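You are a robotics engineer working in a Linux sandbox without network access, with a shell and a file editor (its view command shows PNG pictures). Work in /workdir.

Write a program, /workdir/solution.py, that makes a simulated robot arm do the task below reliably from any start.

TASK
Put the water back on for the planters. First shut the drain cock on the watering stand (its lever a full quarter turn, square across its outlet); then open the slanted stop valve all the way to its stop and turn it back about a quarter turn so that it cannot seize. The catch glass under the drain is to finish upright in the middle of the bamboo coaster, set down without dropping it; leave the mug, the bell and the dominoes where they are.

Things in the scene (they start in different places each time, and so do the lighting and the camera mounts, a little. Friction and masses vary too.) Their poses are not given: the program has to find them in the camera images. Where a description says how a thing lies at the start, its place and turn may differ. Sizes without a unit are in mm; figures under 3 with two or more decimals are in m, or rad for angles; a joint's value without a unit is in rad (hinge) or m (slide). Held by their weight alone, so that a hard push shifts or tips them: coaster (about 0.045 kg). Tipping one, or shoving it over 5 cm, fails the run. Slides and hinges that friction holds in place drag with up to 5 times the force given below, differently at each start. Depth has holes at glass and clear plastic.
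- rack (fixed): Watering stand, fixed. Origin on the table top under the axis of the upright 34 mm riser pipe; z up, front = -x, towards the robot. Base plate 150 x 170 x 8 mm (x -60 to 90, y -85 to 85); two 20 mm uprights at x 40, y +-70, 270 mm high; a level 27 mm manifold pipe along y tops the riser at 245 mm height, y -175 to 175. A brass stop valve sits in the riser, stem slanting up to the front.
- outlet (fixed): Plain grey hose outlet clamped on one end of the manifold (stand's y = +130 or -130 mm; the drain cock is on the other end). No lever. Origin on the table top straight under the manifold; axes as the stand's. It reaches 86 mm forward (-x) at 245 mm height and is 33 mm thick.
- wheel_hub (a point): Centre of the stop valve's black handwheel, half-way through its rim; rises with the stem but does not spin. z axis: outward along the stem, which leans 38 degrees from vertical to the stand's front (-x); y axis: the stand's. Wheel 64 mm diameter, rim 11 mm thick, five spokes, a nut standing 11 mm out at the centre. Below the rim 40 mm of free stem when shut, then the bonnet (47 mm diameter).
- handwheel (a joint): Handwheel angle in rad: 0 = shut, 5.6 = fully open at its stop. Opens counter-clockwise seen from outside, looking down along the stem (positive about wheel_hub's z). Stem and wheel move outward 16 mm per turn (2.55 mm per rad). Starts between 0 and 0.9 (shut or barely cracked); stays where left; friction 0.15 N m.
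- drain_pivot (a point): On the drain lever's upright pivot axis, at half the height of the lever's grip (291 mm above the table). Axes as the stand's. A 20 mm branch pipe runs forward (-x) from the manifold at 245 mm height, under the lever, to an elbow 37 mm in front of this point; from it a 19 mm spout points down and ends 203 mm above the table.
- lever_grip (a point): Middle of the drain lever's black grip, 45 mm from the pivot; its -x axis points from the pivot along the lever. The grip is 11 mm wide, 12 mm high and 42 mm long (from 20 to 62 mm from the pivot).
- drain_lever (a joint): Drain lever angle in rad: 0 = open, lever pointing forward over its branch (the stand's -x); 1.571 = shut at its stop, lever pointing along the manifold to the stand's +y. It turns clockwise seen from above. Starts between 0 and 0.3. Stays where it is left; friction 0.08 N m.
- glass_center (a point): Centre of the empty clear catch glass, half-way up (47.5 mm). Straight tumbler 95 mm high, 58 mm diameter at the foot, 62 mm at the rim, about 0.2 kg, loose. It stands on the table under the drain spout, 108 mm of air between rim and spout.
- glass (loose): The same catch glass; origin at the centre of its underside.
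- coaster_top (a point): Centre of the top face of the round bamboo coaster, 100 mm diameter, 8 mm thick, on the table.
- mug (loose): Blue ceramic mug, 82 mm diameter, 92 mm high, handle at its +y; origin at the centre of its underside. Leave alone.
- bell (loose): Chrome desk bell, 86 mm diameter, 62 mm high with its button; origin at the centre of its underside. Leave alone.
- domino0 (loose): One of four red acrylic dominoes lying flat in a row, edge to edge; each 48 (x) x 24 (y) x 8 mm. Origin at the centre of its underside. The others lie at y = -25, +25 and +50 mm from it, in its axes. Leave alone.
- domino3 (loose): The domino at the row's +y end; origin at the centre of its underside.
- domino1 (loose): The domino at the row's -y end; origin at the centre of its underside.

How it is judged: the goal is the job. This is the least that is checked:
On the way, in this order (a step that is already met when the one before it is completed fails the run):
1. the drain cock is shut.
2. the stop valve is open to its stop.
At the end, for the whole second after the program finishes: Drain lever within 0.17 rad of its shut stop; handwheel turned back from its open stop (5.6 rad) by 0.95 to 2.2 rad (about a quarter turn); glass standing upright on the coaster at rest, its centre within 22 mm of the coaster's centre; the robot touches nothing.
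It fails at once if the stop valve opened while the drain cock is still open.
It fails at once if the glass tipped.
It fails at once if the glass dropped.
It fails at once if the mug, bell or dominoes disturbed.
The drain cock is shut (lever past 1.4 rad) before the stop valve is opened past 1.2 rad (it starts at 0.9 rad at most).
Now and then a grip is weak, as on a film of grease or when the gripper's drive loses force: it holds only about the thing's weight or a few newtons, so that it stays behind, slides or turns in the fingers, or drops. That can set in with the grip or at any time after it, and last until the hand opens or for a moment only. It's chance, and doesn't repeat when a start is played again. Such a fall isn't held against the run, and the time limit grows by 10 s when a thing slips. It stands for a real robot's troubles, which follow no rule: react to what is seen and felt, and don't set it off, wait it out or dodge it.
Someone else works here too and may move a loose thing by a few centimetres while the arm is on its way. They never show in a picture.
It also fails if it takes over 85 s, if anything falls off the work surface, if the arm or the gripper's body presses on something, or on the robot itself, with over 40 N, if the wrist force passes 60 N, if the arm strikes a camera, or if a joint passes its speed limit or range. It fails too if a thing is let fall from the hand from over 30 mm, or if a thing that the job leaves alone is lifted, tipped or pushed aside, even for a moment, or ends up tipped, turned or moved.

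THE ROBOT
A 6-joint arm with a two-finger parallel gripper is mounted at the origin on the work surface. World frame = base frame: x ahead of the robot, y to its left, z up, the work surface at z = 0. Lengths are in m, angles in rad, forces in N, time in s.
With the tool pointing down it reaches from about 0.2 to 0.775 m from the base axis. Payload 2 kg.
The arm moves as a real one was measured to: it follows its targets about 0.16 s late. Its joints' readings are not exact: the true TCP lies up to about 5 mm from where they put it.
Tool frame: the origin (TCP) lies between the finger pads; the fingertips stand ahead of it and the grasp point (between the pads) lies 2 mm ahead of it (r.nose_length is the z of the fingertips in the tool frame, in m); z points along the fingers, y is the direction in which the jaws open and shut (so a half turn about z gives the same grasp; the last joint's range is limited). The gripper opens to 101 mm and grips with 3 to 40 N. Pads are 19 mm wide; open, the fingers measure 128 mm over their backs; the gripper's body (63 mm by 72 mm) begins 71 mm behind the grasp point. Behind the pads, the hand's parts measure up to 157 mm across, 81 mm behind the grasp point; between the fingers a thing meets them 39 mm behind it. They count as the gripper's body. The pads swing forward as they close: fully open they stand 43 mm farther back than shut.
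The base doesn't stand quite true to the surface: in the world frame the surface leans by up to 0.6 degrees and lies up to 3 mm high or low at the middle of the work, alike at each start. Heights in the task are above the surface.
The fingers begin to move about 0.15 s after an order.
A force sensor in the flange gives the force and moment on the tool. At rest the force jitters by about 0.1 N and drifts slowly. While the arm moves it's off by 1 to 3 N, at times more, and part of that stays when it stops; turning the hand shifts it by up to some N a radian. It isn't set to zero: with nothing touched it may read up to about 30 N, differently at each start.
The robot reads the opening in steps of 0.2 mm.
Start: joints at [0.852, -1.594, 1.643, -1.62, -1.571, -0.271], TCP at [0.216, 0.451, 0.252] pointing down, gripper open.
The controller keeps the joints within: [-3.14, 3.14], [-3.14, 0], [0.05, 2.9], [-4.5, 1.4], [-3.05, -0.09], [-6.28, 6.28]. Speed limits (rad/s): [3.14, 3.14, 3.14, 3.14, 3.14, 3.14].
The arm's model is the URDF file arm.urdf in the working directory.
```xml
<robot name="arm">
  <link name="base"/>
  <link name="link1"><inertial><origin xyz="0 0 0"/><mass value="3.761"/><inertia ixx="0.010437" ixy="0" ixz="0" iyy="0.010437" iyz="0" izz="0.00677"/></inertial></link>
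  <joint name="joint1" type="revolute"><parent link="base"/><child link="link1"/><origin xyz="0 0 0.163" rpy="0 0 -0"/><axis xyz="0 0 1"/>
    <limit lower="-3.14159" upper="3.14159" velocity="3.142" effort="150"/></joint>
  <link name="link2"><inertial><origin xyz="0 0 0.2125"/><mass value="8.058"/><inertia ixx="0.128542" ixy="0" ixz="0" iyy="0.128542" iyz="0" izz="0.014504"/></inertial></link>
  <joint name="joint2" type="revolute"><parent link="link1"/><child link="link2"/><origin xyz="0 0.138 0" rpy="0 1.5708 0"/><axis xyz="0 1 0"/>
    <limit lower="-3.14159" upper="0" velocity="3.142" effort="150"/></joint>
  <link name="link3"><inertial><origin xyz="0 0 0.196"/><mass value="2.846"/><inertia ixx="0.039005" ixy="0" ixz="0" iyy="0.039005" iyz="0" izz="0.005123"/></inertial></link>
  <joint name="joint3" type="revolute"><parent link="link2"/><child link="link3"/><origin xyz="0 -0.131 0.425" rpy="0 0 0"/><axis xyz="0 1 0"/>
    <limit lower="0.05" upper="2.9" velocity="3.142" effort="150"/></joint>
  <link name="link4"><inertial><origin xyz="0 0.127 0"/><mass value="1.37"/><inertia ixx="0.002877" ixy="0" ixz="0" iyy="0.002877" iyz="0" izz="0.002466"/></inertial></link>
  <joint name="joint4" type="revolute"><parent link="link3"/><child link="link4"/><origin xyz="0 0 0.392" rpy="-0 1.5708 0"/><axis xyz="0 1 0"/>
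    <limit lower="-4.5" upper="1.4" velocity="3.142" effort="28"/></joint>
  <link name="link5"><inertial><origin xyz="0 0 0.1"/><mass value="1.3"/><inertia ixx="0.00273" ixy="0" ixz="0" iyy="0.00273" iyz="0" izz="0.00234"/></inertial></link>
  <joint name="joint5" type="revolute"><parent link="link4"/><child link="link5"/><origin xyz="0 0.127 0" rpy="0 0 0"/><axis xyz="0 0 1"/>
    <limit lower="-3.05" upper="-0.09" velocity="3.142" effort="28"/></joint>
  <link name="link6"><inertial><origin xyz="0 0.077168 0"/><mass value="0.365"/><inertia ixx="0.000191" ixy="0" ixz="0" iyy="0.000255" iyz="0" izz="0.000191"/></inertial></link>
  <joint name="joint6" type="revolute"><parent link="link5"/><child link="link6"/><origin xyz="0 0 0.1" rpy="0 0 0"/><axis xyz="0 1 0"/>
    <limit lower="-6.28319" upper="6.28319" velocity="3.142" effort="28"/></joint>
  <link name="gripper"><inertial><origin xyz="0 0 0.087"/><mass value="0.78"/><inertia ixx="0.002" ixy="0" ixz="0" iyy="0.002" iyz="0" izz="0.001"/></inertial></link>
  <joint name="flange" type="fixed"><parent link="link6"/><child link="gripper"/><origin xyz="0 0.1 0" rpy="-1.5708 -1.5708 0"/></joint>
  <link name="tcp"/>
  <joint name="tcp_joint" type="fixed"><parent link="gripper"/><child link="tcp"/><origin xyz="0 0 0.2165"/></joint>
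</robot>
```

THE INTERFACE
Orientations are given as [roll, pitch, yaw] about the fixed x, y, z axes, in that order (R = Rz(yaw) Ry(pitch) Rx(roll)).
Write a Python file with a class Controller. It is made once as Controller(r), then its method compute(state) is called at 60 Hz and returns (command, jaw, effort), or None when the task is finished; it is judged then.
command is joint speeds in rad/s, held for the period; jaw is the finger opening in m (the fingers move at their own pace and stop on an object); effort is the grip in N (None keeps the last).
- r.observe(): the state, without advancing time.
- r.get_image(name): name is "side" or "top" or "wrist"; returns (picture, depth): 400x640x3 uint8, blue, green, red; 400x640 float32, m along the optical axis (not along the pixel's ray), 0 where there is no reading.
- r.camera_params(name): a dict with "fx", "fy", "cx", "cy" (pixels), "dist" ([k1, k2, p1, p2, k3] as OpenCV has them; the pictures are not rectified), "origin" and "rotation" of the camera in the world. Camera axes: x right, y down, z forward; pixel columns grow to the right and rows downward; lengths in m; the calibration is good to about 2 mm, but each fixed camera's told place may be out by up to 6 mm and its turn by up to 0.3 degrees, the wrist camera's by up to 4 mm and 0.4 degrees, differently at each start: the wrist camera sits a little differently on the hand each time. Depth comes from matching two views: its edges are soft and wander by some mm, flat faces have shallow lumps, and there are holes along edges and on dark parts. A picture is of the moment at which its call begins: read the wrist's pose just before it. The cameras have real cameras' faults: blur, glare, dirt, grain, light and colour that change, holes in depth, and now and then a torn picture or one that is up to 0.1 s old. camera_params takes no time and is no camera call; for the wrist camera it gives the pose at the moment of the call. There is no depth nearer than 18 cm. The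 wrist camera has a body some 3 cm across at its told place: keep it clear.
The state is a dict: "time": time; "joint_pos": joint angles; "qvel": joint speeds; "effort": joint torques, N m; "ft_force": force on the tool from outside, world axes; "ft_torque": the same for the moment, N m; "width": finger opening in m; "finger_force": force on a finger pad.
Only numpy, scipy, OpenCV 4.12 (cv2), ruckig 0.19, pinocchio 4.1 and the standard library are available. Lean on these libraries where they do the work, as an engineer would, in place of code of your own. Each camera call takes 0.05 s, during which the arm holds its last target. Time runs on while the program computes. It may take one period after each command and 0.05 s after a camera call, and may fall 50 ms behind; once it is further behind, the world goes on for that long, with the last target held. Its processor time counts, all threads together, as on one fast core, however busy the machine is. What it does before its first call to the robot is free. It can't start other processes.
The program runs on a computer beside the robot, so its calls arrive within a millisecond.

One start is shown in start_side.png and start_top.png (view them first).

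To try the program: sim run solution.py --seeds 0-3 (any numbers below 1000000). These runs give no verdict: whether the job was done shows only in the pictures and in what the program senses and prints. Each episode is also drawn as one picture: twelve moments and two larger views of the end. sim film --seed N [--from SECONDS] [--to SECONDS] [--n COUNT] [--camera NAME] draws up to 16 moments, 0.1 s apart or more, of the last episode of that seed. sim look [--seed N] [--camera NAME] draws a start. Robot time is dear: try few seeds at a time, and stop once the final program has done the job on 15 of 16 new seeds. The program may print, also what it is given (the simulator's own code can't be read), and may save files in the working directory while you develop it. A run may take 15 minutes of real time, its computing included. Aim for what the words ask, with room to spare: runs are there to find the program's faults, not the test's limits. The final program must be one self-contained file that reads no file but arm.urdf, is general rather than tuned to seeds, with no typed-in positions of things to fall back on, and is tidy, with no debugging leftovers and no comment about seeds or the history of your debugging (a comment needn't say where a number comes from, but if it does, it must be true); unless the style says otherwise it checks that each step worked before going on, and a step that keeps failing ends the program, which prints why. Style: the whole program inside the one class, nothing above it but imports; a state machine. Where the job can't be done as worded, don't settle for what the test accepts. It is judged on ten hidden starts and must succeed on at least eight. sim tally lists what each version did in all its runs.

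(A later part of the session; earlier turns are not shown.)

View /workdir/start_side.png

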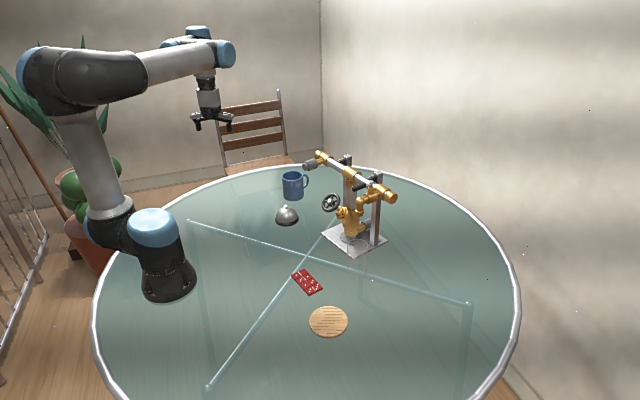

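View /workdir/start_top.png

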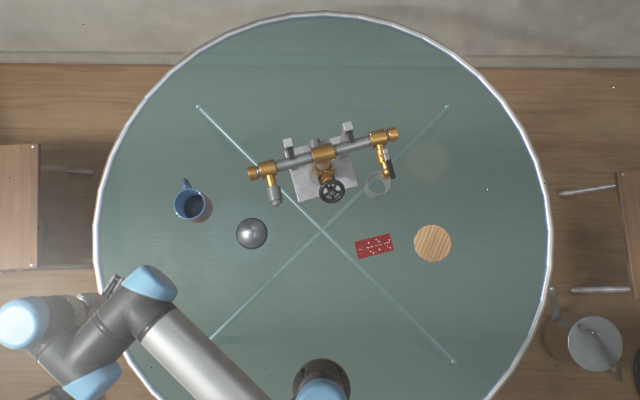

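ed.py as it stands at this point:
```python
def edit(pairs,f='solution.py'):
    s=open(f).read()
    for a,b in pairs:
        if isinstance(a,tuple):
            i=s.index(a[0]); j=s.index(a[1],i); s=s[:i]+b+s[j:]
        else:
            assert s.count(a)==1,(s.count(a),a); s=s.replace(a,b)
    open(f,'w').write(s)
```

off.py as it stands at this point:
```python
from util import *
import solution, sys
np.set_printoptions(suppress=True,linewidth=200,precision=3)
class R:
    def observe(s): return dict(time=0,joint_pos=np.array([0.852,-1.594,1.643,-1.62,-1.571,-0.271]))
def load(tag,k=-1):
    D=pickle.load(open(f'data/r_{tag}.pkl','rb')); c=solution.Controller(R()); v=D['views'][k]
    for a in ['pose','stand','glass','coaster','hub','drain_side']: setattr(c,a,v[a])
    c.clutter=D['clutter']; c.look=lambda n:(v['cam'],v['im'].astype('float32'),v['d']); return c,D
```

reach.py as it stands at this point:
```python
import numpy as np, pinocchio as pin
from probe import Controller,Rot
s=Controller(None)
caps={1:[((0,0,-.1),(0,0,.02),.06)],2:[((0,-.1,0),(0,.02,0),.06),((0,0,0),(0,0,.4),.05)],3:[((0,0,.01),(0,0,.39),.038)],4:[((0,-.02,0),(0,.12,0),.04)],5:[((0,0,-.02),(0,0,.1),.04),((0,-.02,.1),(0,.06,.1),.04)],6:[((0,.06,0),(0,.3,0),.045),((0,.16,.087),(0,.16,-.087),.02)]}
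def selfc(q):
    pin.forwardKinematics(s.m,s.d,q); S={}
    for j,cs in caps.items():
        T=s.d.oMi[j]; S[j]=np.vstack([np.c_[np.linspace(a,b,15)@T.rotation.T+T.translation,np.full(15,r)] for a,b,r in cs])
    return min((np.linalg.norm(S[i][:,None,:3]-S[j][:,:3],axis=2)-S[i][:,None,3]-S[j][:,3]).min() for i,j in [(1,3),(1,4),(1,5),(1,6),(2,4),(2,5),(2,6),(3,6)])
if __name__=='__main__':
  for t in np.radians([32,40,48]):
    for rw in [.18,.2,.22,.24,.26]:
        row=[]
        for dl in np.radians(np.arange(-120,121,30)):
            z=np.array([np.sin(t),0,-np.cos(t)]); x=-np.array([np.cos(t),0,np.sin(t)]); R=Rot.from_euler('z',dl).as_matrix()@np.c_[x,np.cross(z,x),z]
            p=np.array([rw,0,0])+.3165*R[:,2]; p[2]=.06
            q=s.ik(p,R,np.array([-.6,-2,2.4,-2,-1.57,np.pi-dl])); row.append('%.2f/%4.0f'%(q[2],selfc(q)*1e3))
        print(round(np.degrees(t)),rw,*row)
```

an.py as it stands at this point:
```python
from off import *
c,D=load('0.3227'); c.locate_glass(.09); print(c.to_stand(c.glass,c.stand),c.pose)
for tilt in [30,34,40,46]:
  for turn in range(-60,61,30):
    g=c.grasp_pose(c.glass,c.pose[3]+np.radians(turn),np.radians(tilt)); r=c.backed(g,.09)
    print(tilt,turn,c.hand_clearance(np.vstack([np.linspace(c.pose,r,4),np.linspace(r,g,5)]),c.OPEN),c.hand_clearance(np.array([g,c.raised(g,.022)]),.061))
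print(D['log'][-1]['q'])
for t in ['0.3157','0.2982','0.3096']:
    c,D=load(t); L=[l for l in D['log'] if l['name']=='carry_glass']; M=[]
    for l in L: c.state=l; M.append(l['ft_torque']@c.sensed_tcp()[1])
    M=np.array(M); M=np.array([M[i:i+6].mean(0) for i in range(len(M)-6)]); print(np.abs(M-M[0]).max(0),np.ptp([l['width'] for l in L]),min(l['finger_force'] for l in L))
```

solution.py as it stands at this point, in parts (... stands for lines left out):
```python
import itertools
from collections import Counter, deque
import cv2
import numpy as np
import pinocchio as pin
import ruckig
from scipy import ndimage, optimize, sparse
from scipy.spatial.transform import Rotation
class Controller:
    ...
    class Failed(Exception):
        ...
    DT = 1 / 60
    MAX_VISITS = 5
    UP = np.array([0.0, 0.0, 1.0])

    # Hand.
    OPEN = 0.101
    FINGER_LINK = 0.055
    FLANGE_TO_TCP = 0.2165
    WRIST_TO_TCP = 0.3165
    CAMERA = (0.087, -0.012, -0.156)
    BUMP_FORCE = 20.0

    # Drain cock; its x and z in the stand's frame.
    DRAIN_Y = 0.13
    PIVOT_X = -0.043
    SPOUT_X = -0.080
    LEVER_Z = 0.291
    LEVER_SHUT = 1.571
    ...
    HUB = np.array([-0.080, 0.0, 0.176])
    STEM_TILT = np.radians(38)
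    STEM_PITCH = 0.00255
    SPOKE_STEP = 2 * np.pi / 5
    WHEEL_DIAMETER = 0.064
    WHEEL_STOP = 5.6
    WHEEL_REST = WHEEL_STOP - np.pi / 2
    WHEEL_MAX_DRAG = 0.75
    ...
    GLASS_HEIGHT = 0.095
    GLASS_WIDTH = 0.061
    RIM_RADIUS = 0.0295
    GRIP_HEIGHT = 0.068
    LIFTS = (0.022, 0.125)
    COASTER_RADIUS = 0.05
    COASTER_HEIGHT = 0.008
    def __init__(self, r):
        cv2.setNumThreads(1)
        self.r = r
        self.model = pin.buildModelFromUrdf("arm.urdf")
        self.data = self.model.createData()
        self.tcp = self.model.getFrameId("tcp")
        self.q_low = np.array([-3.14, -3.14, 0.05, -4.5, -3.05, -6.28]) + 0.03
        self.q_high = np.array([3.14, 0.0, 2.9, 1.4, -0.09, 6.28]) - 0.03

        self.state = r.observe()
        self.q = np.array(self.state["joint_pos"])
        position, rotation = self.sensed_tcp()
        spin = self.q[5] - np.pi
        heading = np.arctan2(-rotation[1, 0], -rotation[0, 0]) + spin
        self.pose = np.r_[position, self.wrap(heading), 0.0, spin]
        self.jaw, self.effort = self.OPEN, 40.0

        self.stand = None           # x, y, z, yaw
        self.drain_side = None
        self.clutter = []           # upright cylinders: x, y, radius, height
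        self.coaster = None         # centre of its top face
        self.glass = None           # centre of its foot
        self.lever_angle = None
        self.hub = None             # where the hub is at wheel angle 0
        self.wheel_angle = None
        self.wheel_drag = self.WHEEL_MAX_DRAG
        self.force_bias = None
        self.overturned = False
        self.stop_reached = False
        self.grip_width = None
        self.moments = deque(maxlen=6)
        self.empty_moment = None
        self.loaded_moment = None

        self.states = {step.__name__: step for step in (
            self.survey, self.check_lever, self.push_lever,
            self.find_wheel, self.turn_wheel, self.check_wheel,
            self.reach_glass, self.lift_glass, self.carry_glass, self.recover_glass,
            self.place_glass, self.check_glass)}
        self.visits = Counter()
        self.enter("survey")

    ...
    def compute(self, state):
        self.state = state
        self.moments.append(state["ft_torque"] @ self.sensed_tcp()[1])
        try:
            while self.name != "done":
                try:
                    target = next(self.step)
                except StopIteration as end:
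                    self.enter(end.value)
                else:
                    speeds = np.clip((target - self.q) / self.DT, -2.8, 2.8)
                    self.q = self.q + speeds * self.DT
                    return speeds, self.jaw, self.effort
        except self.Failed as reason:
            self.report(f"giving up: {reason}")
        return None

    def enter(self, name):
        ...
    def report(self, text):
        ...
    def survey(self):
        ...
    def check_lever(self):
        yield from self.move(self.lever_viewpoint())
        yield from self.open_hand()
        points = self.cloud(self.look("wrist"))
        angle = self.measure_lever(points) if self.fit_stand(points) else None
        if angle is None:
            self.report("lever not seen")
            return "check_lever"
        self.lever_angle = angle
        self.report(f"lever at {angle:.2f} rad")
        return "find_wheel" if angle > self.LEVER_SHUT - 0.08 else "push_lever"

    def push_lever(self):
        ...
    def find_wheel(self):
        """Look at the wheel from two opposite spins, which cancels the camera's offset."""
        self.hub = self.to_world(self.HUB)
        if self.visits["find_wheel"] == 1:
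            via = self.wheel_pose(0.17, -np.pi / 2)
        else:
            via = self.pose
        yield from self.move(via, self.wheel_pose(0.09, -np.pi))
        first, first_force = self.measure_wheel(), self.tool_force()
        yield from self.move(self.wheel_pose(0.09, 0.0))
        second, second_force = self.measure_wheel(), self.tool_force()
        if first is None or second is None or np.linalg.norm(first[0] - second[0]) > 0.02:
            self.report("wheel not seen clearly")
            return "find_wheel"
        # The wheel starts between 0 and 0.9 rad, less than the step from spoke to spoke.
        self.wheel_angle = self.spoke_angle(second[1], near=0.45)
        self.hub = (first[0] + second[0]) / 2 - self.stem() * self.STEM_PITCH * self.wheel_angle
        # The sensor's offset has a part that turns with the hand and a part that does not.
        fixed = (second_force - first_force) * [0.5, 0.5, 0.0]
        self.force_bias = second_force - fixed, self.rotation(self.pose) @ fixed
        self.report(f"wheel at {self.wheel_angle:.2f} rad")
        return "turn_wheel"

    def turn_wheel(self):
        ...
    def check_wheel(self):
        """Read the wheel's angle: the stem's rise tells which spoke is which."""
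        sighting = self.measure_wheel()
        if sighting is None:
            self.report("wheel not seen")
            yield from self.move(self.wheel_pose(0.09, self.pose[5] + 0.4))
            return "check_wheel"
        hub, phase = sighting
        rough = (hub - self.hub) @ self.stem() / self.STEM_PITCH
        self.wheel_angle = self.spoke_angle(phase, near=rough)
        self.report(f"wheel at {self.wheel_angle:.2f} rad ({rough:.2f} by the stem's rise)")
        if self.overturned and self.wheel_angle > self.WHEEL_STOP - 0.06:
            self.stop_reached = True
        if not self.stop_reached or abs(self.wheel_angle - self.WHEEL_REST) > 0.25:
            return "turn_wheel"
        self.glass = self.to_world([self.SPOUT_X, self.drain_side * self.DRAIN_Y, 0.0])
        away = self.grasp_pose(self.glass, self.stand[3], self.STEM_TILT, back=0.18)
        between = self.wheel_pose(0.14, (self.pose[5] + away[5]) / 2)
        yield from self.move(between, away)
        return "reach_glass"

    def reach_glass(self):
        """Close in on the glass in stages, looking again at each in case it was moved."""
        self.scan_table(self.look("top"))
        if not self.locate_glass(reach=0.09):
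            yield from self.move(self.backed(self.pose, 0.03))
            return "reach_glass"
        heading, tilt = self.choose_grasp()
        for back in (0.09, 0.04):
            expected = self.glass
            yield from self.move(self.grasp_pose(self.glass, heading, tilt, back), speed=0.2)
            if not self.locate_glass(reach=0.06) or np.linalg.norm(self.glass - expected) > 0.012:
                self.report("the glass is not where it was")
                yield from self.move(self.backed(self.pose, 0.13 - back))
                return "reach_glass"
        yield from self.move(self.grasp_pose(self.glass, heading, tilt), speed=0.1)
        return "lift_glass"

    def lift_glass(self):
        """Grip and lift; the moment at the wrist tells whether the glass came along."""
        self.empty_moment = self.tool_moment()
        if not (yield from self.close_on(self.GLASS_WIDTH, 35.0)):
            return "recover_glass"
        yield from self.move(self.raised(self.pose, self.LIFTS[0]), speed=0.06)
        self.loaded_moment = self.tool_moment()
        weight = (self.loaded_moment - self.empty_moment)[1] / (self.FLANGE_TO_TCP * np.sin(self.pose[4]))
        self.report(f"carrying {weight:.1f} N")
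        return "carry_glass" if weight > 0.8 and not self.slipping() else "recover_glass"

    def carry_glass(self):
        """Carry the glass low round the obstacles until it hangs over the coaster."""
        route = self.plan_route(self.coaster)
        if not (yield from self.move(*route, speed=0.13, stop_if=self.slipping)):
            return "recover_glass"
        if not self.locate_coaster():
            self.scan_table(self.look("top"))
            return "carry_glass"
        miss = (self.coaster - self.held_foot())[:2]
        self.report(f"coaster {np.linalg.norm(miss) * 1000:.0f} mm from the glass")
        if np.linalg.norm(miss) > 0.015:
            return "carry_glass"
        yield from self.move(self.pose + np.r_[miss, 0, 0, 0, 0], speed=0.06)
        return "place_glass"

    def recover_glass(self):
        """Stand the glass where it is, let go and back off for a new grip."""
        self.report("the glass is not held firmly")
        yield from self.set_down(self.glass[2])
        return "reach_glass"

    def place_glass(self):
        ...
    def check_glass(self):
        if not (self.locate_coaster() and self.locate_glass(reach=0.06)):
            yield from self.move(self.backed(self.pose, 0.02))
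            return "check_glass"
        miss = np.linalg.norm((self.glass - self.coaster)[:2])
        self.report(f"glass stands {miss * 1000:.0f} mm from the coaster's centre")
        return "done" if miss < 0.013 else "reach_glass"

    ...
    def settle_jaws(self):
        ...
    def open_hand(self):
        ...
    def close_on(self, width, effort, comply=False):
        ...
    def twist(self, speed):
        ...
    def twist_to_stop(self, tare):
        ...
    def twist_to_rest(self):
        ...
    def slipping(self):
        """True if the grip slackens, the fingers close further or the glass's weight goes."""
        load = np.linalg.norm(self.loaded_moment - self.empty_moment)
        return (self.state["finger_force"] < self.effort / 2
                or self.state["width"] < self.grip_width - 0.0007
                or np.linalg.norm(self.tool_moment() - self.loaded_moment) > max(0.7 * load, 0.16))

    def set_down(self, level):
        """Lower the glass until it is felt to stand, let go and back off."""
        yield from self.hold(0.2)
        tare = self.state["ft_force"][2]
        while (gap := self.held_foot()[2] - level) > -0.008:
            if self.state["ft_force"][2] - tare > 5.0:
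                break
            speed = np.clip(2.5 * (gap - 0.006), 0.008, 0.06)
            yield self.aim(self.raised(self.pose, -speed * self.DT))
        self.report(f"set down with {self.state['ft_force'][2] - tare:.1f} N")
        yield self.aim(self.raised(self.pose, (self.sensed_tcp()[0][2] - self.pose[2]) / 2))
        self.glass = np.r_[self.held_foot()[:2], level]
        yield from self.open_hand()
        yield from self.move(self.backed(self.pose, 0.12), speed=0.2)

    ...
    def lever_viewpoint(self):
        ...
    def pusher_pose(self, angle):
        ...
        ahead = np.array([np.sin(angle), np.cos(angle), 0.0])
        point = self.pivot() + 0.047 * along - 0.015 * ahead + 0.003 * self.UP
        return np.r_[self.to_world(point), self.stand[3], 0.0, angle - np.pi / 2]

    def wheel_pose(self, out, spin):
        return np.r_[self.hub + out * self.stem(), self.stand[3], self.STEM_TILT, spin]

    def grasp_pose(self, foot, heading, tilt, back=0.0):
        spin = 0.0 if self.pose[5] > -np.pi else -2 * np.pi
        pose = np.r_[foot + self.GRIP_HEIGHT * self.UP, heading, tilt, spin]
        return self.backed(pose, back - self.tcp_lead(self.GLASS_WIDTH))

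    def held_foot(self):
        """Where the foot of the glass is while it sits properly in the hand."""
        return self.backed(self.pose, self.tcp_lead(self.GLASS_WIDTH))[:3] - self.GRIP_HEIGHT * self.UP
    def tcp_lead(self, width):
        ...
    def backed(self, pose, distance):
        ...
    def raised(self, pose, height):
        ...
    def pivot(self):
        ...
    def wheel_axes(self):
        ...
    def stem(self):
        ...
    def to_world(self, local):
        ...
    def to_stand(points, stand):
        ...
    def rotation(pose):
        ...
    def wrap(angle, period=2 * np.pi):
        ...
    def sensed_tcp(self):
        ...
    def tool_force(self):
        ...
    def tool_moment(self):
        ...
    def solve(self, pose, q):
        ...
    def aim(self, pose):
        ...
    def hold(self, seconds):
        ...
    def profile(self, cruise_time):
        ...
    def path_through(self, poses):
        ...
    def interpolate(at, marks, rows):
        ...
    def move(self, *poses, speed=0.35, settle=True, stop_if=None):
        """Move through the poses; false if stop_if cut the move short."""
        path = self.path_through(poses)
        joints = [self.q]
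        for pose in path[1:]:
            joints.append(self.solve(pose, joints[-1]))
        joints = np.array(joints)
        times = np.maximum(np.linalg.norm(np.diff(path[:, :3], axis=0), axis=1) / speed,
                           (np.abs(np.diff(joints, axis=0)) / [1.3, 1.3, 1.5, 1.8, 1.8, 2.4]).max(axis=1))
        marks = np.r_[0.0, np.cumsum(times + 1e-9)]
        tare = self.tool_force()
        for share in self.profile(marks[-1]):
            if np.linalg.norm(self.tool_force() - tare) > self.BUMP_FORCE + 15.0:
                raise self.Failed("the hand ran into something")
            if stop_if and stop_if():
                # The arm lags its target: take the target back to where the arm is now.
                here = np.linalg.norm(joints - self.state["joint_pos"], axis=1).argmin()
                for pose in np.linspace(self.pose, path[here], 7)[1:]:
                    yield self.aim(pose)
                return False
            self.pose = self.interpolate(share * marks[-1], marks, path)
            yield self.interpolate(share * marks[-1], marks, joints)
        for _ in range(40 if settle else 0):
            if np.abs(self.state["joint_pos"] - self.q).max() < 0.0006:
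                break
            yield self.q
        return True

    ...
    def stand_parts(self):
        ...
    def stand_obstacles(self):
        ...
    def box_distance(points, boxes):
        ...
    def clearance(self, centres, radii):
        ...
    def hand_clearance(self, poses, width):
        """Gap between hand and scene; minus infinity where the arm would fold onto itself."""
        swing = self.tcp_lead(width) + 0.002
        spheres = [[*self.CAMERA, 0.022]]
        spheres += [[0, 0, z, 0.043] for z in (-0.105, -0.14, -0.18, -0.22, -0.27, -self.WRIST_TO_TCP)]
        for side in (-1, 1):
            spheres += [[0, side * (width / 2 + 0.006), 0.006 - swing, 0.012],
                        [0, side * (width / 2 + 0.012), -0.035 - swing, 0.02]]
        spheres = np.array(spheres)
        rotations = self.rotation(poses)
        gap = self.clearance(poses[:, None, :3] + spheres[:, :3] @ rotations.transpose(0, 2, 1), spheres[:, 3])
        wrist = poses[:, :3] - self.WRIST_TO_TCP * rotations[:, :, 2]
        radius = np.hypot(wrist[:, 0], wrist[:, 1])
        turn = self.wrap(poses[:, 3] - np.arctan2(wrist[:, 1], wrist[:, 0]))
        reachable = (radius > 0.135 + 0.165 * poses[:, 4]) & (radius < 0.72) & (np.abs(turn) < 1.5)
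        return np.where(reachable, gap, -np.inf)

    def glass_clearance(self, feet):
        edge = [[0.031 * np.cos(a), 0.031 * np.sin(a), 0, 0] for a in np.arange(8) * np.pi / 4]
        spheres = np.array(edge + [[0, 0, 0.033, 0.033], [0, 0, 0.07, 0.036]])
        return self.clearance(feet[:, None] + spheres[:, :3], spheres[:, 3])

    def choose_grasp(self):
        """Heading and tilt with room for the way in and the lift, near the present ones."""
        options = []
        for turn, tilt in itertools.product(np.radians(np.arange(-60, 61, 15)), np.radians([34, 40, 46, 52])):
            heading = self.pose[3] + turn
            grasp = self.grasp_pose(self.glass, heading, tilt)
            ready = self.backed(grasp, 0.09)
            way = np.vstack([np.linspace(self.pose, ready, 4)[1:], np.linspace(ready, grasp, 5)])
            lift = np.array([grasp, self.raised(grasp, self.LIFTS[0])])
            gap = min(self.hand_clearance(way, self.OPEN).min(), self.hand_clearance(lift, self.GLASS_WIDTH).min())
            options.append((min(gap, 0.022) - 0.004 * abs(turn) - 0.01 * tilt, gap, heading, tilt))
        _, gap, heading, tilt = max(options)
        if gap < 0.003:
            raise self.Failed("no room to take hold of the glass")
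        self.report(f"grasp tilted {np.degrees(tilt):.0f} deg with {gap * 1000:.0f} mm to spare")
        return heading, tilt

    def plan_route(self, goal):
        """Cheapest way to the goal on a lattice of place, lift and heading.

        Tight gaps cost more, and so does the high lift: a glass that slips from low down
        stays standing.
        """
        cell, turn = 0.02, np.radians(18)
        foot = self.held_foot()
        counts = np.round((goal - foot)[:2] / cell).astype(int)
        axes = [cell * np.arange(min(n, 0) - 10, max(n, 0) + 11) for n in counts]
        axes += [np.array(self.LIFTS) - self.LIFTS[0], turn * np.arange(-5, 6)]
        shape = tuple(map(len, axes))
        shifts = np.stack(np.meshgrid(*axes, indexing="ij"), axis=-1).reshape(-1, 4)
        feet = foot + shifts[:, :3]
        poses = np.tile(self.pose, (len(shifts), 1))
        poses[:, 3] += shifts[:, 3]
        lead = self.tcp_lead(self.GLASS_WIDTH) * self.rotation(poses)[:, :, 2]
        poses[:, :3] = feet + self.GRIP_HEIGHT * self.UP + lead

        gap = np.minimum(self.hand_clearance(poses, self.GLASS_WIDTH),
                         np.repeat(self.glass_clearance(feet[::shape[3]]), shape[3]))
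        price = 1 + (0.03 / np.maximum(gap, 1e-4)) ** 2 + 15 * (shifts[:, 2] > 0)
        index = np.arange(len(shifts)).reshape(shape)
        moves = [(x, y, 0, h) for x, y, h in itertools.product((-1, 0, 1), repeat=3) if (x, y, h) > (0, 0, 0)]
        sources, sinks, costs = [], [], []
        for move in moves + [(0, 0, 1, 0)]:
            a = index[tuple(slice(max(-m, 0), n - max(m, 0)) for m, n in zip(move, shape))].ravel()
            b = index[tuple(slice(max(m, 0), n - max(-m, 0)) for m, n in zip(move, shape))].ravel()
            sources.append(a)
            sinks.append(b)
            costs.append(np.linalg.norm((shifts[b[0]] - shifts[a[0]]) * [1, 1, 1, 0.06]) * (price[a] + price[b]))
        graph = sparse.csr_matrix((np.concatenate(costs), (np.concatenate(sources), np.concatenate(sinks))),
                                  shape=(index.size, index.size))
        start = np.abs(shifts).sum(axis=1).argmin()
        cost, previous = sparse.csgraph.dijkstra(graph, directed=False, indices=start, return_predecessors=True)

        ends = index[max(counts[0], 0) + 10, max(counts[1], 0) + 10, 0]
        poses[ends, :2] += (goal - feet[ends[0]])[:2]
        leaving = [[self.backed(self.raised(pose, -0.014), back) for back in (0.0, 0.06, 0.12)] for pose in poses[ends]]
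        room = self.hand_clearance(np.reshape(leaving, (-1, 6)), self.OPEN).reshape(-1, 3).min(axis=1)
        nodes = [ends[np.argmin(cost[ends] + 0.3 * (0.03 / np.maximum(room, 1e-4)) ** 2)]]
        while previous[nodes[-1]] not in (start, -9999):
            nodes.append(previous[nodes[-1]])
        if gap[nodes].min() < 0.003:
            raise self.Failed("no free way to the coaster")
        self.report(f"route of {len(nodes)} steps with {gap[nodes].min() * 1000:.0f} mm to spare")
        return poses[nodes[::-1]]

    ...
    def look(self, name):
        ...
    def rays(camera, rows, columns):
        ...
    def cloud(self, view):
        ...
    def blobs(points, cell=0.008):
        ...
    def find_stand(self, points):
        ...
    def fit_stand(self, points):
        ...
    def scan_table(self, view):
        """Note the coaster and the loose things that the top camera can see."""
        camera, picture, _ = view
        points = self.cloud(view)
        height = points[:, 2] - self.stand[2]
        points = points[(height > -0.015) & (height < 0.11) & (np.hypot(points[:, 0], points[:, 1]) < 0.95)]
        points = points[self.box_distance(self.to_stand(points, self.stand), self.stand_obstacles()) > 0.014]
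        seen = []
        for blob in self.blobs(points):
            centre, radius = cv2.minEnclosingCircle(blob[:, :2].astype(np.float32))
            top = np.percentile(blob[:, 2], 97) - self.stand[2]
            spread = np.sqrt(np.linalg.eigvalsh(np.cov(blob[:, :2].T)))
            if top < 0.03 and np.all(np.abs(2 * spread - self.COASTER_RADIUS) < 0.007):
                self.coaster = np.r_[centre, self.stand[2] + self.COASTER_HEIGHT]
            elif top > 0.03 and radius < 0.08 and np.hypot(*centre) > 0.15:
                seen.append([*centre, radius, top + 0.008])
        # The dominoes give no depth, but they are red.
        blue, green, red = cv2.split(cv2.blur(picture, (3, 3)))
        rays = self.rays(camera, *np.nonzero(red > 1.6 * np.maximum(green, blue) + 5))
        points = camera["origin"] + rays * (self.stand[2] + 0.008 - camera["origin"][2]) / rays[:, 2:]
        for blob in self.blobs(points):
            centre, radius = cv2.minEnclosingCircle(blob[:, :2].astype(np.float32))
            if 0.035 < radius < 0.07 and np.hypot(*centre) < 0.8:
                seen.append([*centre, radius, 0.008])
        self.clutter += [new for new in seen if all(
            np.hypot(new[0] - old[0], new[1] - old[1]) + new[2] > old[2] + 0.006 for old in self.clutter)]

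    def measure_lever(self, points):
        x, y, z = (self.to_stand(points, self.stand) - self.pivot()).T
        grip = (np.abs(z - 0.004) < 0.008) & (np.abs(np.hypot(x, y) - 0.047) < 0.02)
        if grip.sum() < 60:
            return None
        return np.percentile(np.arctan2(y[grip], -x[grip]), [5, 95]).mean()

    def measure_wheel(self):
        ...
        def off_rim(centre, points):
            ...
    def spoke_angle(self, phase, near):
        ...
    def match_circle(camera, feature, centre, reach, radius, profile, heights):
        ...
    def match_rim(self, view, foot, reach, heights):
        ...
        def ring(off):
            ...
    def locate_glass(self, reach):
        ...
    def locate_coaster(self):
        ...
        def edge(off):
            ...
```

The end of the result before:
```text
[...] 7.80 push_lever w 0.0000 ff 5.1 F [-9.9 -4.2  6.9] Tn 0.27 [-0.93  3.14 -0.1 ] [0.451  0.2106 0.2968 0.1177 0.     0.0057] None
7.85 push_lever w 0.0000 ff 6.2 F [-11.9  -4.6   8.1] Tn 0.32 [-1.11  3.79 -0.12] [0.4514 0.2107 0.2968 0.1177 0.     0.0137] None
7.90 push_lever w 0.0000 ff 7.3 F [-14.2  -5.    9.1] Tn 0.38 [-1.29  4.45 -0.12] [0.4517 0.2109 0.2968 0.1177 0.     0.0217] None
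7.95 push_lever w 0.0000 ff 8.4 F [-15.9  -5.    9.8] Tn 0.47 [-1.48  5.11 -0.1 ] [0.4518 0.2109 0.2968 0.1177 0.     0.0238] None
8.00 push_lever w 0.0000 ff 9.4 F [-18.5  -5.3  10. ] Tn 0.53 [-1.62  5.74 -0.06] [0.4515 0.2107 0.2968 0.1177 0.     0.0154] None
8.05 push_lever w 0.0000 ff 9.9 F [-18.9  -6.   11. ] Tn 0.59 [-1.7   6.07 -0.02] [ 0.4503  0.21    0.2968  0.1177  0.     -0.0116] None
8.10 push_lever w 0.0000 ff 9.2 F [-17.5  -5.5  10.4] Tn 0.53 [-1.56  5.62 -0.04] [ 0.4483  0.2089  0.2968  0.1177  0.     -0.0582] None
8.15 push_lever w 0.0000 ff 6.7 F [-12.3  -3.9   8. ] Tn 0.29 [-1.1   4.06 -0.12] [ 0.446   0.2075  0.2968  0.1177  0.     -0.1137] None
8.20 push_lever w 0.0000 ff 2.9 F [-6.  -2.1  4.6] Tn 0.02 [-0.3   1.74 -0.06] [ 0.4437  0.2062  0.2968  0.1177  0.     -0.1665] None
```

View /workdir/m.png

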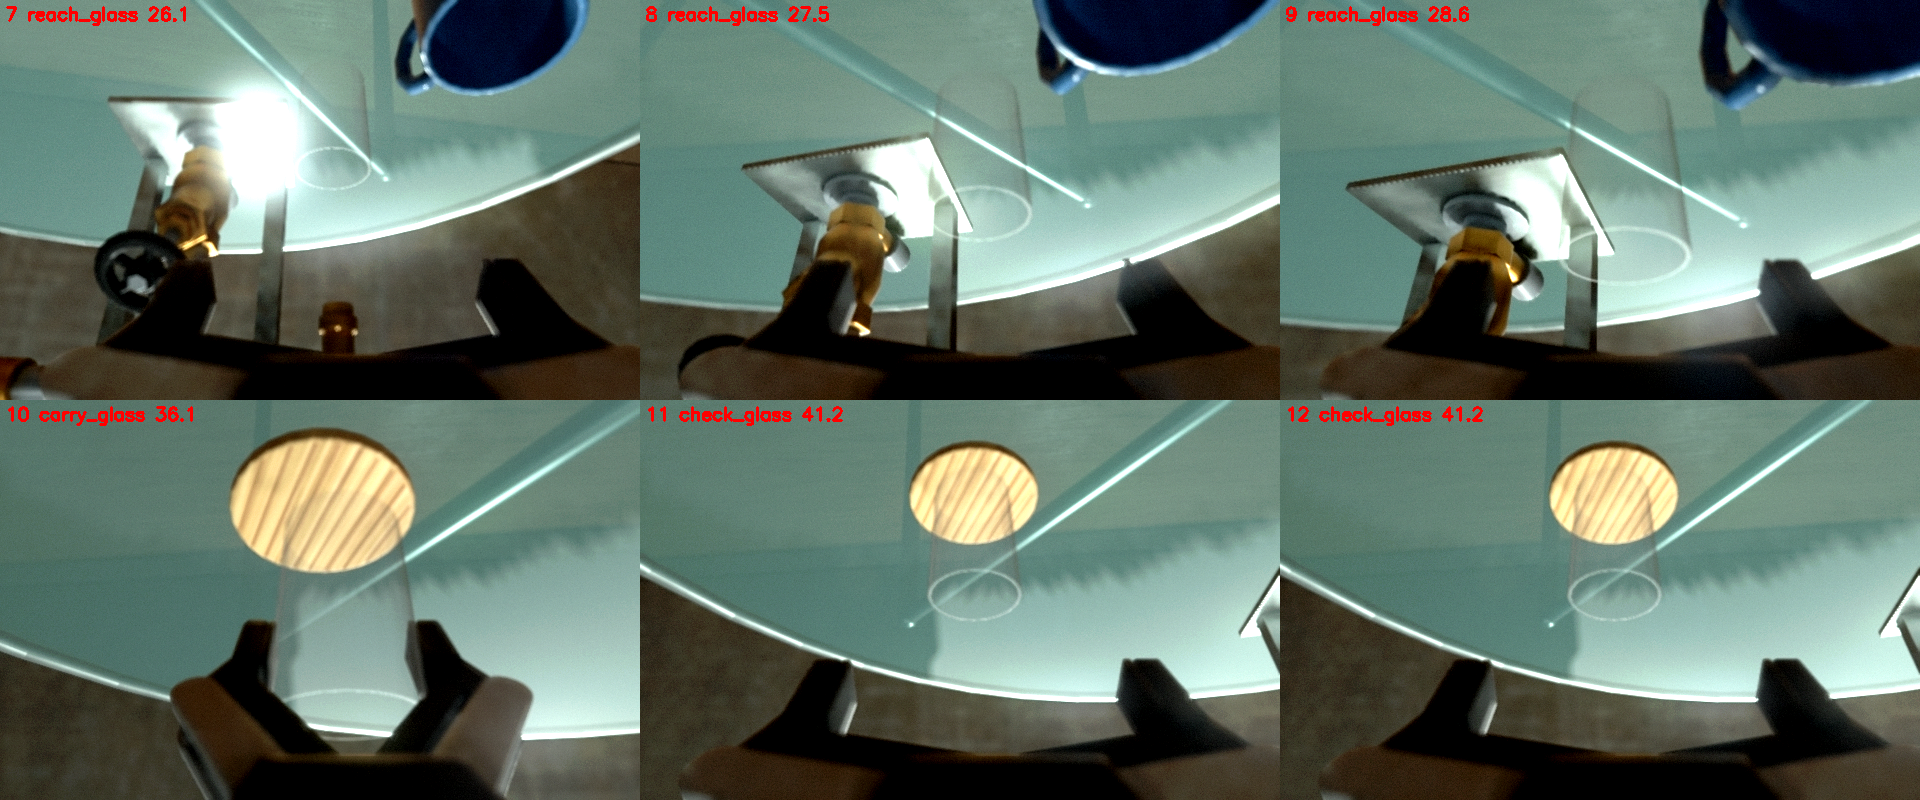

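```bash
cd /workdir; python3 - <<'E'
from ed import edit
edit([
("    FLANGE_TO_TCP = 0.2165\n",""),("self.FLANGE_TO_TCP","self.WRIST_TO_TCP"),
(("        if self.visits[\"find_wheel\"] == 1:","        first, first_force"),"        yield from self.move(self.wheel_pose(0.09, -np.pi))\n"),
("        return \"find_wheel\" if angle > self.LEVER_SHUT - 0.08 else \"push_lever\"\n",
'''        if angle < self.LEVER_SHUT - 0.09:
            return "push_lever"
        before_stand = np.r_[self.to_world([-0.145, 0.0, 0.33]), self.stand[3], 0.3, -np.pi / 2]
        self.hub = self.to_world(self.HUB)
        yield from self.move(before_stand, self.wheel_pose(0.09, -np.pi))
        return "find_wheel"
'''),
("        self.hub = self.to_world(self.HUB)\n        yield from self.move(self.wheel_pose(0.09, -np.pi))","        yield from self.move(self.wheel_pose(0.09, -np.pi))"),
(("        away = self.grasp_pose","        return \"reach_glass\""),
'''        self.scan_table(self.look("top"))
        upright = self.pose + [0, 0, 0, 0, -0.1, 0]
        upright[5] = self.grasp_spin()
        yield from self.move(upright, settle=False)
        yield from self.move(self.grasp_pose(self.glass, *self.choose_grasp(), back=self.STANDOFF), speed=0.25)
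'''),
("        for back in (0.09, 0.04):","        for back in (self.STANDOFF, 0.04):"),
("self.backed(self.pose, 0.13 - back))","self.backed(self.pose, self.STANDOFF - back))"),
("        if not self.locate_glass(reach=0.09):\n            yield from self.move(self.backed(self.pose, 0.03))","        if not self.locate_glass(reach=0.08):\n            yield from self.move(self.raised(self.pose, 0.01))"),
("            yield from self.move(self.backed(self.pose, 0.02))","            yield from self.move(self.raised(self.pose, 0.01))"),
("self.move(self.backed(self.pose, 0.12), speed=0.2)","self.move(self.backed(self.pose, self.STANDOFF), speed=0.2)"),
("    LIFTS =","    STANDOFF = 0.10\n    LIFTS ="),
("    def grasp_pose(self, foot, heading, tilt, back=0.0):\n        spin = 0.0 if self.pose[5] > -np.pi else -2 * np.pi\n        pose = np.r_[foot + self.GRIP_HEIGHT * self.UP, heading, tilt, spin]",
 "    def grasp_spin(self):\n        \"\"\"The nearest spin that keeps the camera below the hand, clear of the spout.\"\"\"\n        return 0.0 if self.pose[5] > -np.pi else -2 * np.pi\n\n    def grasp_pose(self, foot, heading, tilt, back=0.0):\n        pose = np.r_[foot + self.GRIP_HEIGHT * self.UP, heading, tilt, self.grasp_spin()]"),
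(("        wrist = poses[:, :3] - self.WRIST","    def glass_clearance"),
'''        return np.where(self.reachable(poses[:, :3], rotations[:, :, 2]), gap, -np.inf)

    def reachable(self, tcp, axis):
        """Which hand poses the arm takes without folding up tightly or stretching out."""
        shoulder_height, side_offset, wrist_link = 0.163, 0.134, 0.1
        x, y, z = (tcp - self.WRIST_TO_TCP * axis).T
        out = np.sqrt(np.maximum(x ** 2 + y ** 2 - side_offset ** 2, 0))
        bearing = np.arctan2(y, x) - np.arctan2(side_offset, out)
        forward = axis[:, 0] * np.cos(bearing) + axis[:, 1] * np.sin(bearing)
        leftward = axis[:, 1] * np.cos(bearing) - axis[:, 0] * np.sin(bearing)
        pitch = np.arctan2(forward, -axis[:, 2])
        span = np.hypot(out - wrist_link * np.cos(pitch), z - shoulder_height - wrist_link * np.sin(pitch))
        return (out > 0.08) & (span > 0.145) & (span < 0.78) & (forward > -0.1) & ((leftward < 0.5) | (span > 0.22))

'''),
("np.radians([34, 40, 46, 52])","np.radians([30, 34, 38, 43, 48, 54])"),
("            ready = self.backed(grasp, 0.09)","            ready = self.backed(grasp, self.STANDOFF)"),
("np.linspace(self.pose, ready, 4)[1:]","np.linspace(self.pose, ready, 6)[1:]"),
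("for back in (0.0, 0.06, 0.12)] for pose in poses[ends]]","for back in (0.0, 0.05, self.STANDOFF)]\n                   for pose in poses[ends]]"),
("            raise self.Failed(\"no free way to the coaster\")","            return None"),
("Cheapest way to the goal on a lattice of place, lift and heading.","Cheapest way to the goal on a lattice of place, lift and heading, or None."),
("        route = self.plan_route(self.coaster)\n","        route = self.plan_route(self.coaster)\n        if route is None:\n            self.report(\"no free way to the coaster with this grasp\")\n            return \"recover_glass\"\n"),
("        self.report(\"the glass is not held firmly\")\n","        self.report(\"letting go for a new grip\")\n"),
(("        load = np.linalg.norm(self.loaded","    def set_down"),
'''        load = (self.loaded_moment - self.empty_moment)[1]
        # Swaying the hand sideways loads the wrist about its x axis as well.
        change = np.linalg.norm((self.tool_moment() - self.loaded_moment) * [0.4, 1.0, 1.0])
        return (self.state["finger_force"] < self.effort / 2
                or self.state["width"] < self.grip_width - 0.0007
                or change > max(0.6 * load, 0.16))

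'''),
(("        while (gap := self.held_foot()","        self.glass = np.r_[self.held_foot"),
'''        while (gap := self.held_foot()[2] - level) > -0.01:
            if self.state["ft_force"][2] - tare > 5.0 or self.state["width"] < self.GLASS_WIDTH / 2:
                break
            speed = np.clip(2.0 * (gap - 0.025), 0.01, 0.06)
            yield self.aim(self.raised(self.pose, -speed * self.DT))
        self.report(f"set down with {self.state['ft_force'][2] - tare:.1f} N")
        yield self.aim(self.raised(self.pose, 0.7 * (self.sensed_tcp()[0][2] - self.pose[2])))
'''),
("            spread = np.sqrt(np.linalg.eigvalsh(np.cov(blob[:, :2].T)))\n            if top < 0.03 and np.all(np.abs(2 * spread - self.COASTER_RADIUS) < 0.007):",
 "            if top < 0.035 and len(blob) > 450 and abs(radius - self.COASTER_RADIUS) < 0.008:"),
("elif top > 0.03 and","elif top > 0.035 and"),
("BUMP_FORCE = 20.0","BUMP_FORCE = 35.0"),("self.BUMP_FORCE + 15.0","self.BUMP_FORCE"),
])
E
cat > mock.py <<'E'
import os; os.environ['OMP_NUM_THREADS']='1'; os.environ['OPENBLAS_NUM_THREADS']='1'
import numpy as np, solution, sys
from off import R
from reach import selfc
from multiprocessing import Pool
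class M(solution.Controller):
    def setup(s,g):
        s.msg=[]; s.lv=g.uniform(0,.3); s.w0=g.uniform(0,.9); s.turned=False
        s.stand=np.array([g.uniform(.51,.71),g.uniform(-.16,.16),0,0]); s.stand[3]=np.arctan2(s.stand[1],s.stand[0])+g.uniform(-.62,.62); s.drain_side=g.choice([-1,1])
        s.G=s.to_world([-.08,s.drain_side*.13,0])+np.r_[g.uniform(-.01,.01,2),0]; things=[]
        for r,h in [(.05,.008),(.058,.10),(.043,.066),(.052,.008)]:
            while True:
                p=np.array([g.uniform(.36,.56),g.choice([-1,1])*g.uniform(.1,.39),.02]); l=s.to_stand(p,s.stand)
                if np.hypot(*(p-s.G)[:2])>r+(.07 if h>.05 else .05) and np.hypot(max(abs(l[0]+0)-.09,0),max(abs(l[1])-.15,0))>r and all(np.hypot(p[0]-t[0],p[1]-t[1])>r+t[2]+.03 for t in things): break
            things.append([p[0],p[1],r,h])
        s.C=np.r_[things[0][:2],.008]; s.coaster=s.C.copy(); s.clutter=things[1:]
        if g.random()<.4:
            a=g.uniform(0,6.3); G=s.G+.03*np.array([np.cos(a),np.sin(a),0])
            if s.box_distance(s.to_stand(G[None],s.stand),s.stand_parts())>.035: s.G=G
        if g.random()<.4: s.C=s.C+np.r_[g.uniform(-.02,.02,2),0]
    def report(s,t): s.msg.append(s.name+': '+t)
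    def look(s,n): pass
    def cloud(s,v): pass
    def find_stand(s,p): return True
    def fit_stand(s,p): return True
    def scan_table(s,v): pass
    def measure_lever(s,p): return 1.57 if s.visits['push_lever'] else s.lv
    def measure_wheel(s):
        a=s.w0 if s.wheel_angle is None else min(s.wheel_angle,5.6)
        return s.to_world(s.HUB)+s.stem()*a*.00255,a
    def twist_to_stop(s,t):
        r=yield from super().twist_to_stop(t)
        if s.w0>.45: s.wheel_angle=5.6; return True
        return r
    def locate_glass(s,reach):
        if not s.visits['lift_glass']: s.glass=s.G
        return True
    def locate_coaster(s): s.coaster=s.C; return True
    def slipping(s): return False
    def tool_moment(s): return np.array([0,.4*(s.grip_width==.061),0])
def run(seed):
    c=M(R()); c.setup(np.random.default_rng(seed)); q=c.q.copy(); t=0; w=.101; worst={}; sc=(1,''); vm=0; k=0; hi=0
    while True:
        w=c.jaw if c.jaw>0 else {'turn_wheel':.064,'push_lever':0}.get(c.name,.061)
        o=c.compute(dict(time=t,joint_pos=q,ft_force=np.zeros(3),ft_torque=np.zeros(3),width=w,finger_force=40))
        if o is None: break
        q=q+o[0]/60; t+=1/60; vm=max(vm,abs(o[0]).max()); k+=1
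        if k%8==0:
            sc=min(sc,(round(selfc(q),3),c.name))
            if c.name not in('push_lever','turn_wheel'):
                c.reachable=lambda a,b:True; g=c.hand_clearance(c.pose[None],w)[0]; del c.reachable
                if c.name=='carry_glass': g=min(g,c.glass_clearance(c.held_foot()[None])[0]); hi=max(hi,c.held_foot()[2])
                worst[c.name]=min(worst.get(c.name,1),round(g,3))
    g=min(worst.items(),key=lambda x:x[1])
    bad=c.name!='done' or g[1]<.007 or sc[0]<.012 or vm>2.7 or hi>.04
    return bad,f"{seed} {c.name} t={t:.0f} stand={c.stand.round(2)} side={c.drain_side} gap={g} self={sc} v={vm:.1f} hi={hi:.2f} {c.msg[-1] if c.name!='done' else ''}"
if __name__=='__main__':
    r=Pool(4).map(run,range(int(sys.argv[1])))
    for b,s in r:
        if b: print(s.replace('np.float64',''))
    print(sum(b for b,s in r),len(r))
E
time python3 mock.py 200
cat > an.py <<'E'
from off import *
for t in ['0.3157','0.2982','0.3096','0.3227']:
    c,D=load(t,2); P=c.cloud(c.look('wrist')); c.fit_stand(P); G=c.to_stand(P,c.stand)-c.pivot(); G=G[(abs(G[:,2]-.006)<.003)&(abs(np.hypot(G[:,0],G[:,1])-.043)<.02)]
    print(np.polyfit(G[:,1],G[:,0],1), len(G))
E
python3 an.py
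```

```text
8 done t=35 stand=[0.57 0.09 0.   0.62] side=-1 gap=('place_glass', (0.002)) self=((0.044), 'place_glass') v=2.4 hi=0.02 
32 done t=40 stand=[ 0.59 -0.06  0.    0.13] side=-1 gap=('carry_glass', (0.022)) self=((0.047), 'carry_glass') v=2.4 hi=0.13 
35 push_lever t=9 stand=[ 0.7   0.14  0.   -0.3 ] side=1 gap=('check_lever', (0.086)) self=((0.09), 'check_lever') v=2.4 hi=0.00 push_lever: giving up: pose [ 0.693  0.329  0.334 -0.298  0.     0.001] is out of reach
47 done t=42 stand=[ 0.6  -0.13  0.    0.37] side=-1 gap=('lift_glass', (0.012)) self=((0.005), 'carry_glass') v=2.4 hi=0.02 
79 push_lever t=9 stand=[ 0.69 -0.15  0.   -0.72] side=1 gap=('survey', (0.086)) self=((0.09), 'push_lever') v=2.4 hi=0.00 push_lever: giving up: pose [ 0.768  0.023  0.334 -0.722  0.     0.002] is out of reach
130 done t=39 stand=[ 0.57 -0.03  0.    0.26] side=1 gap=('check_wheel', (0.033)) self=((0.007), 'carry_glass') v=2.4 hi=0.02 
181 reach_glass t=25 stand=[0.6  0.03 0.   0.53] side=-1 gap=('check_wheel', (0.029)) self=((0.09), 'check_lever') v=2.4 hi=0.00 reach_glass: giving up: no room to take hold of the glass
184 place_glass t=38 stand=[0.69 0.07 0.   0.48] side=1 gap=('carry_glass', (0.021)) self=((0.035), 'carry_glass') v=2.4 hi=0.13 place_glass: giving up: pose [ 0.368 -0.28   0.093 -0.833  0.942 -6.283] is out of reach
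8 200
[ 0.001 -0.001] 942
[ 0.006 -0.001] 1016
[ 0.016 -0.001] 1152
[ 0.013 -0.002] 1029

real	0m36.628s
user	2m15.215s
sys	0m1.401s
```

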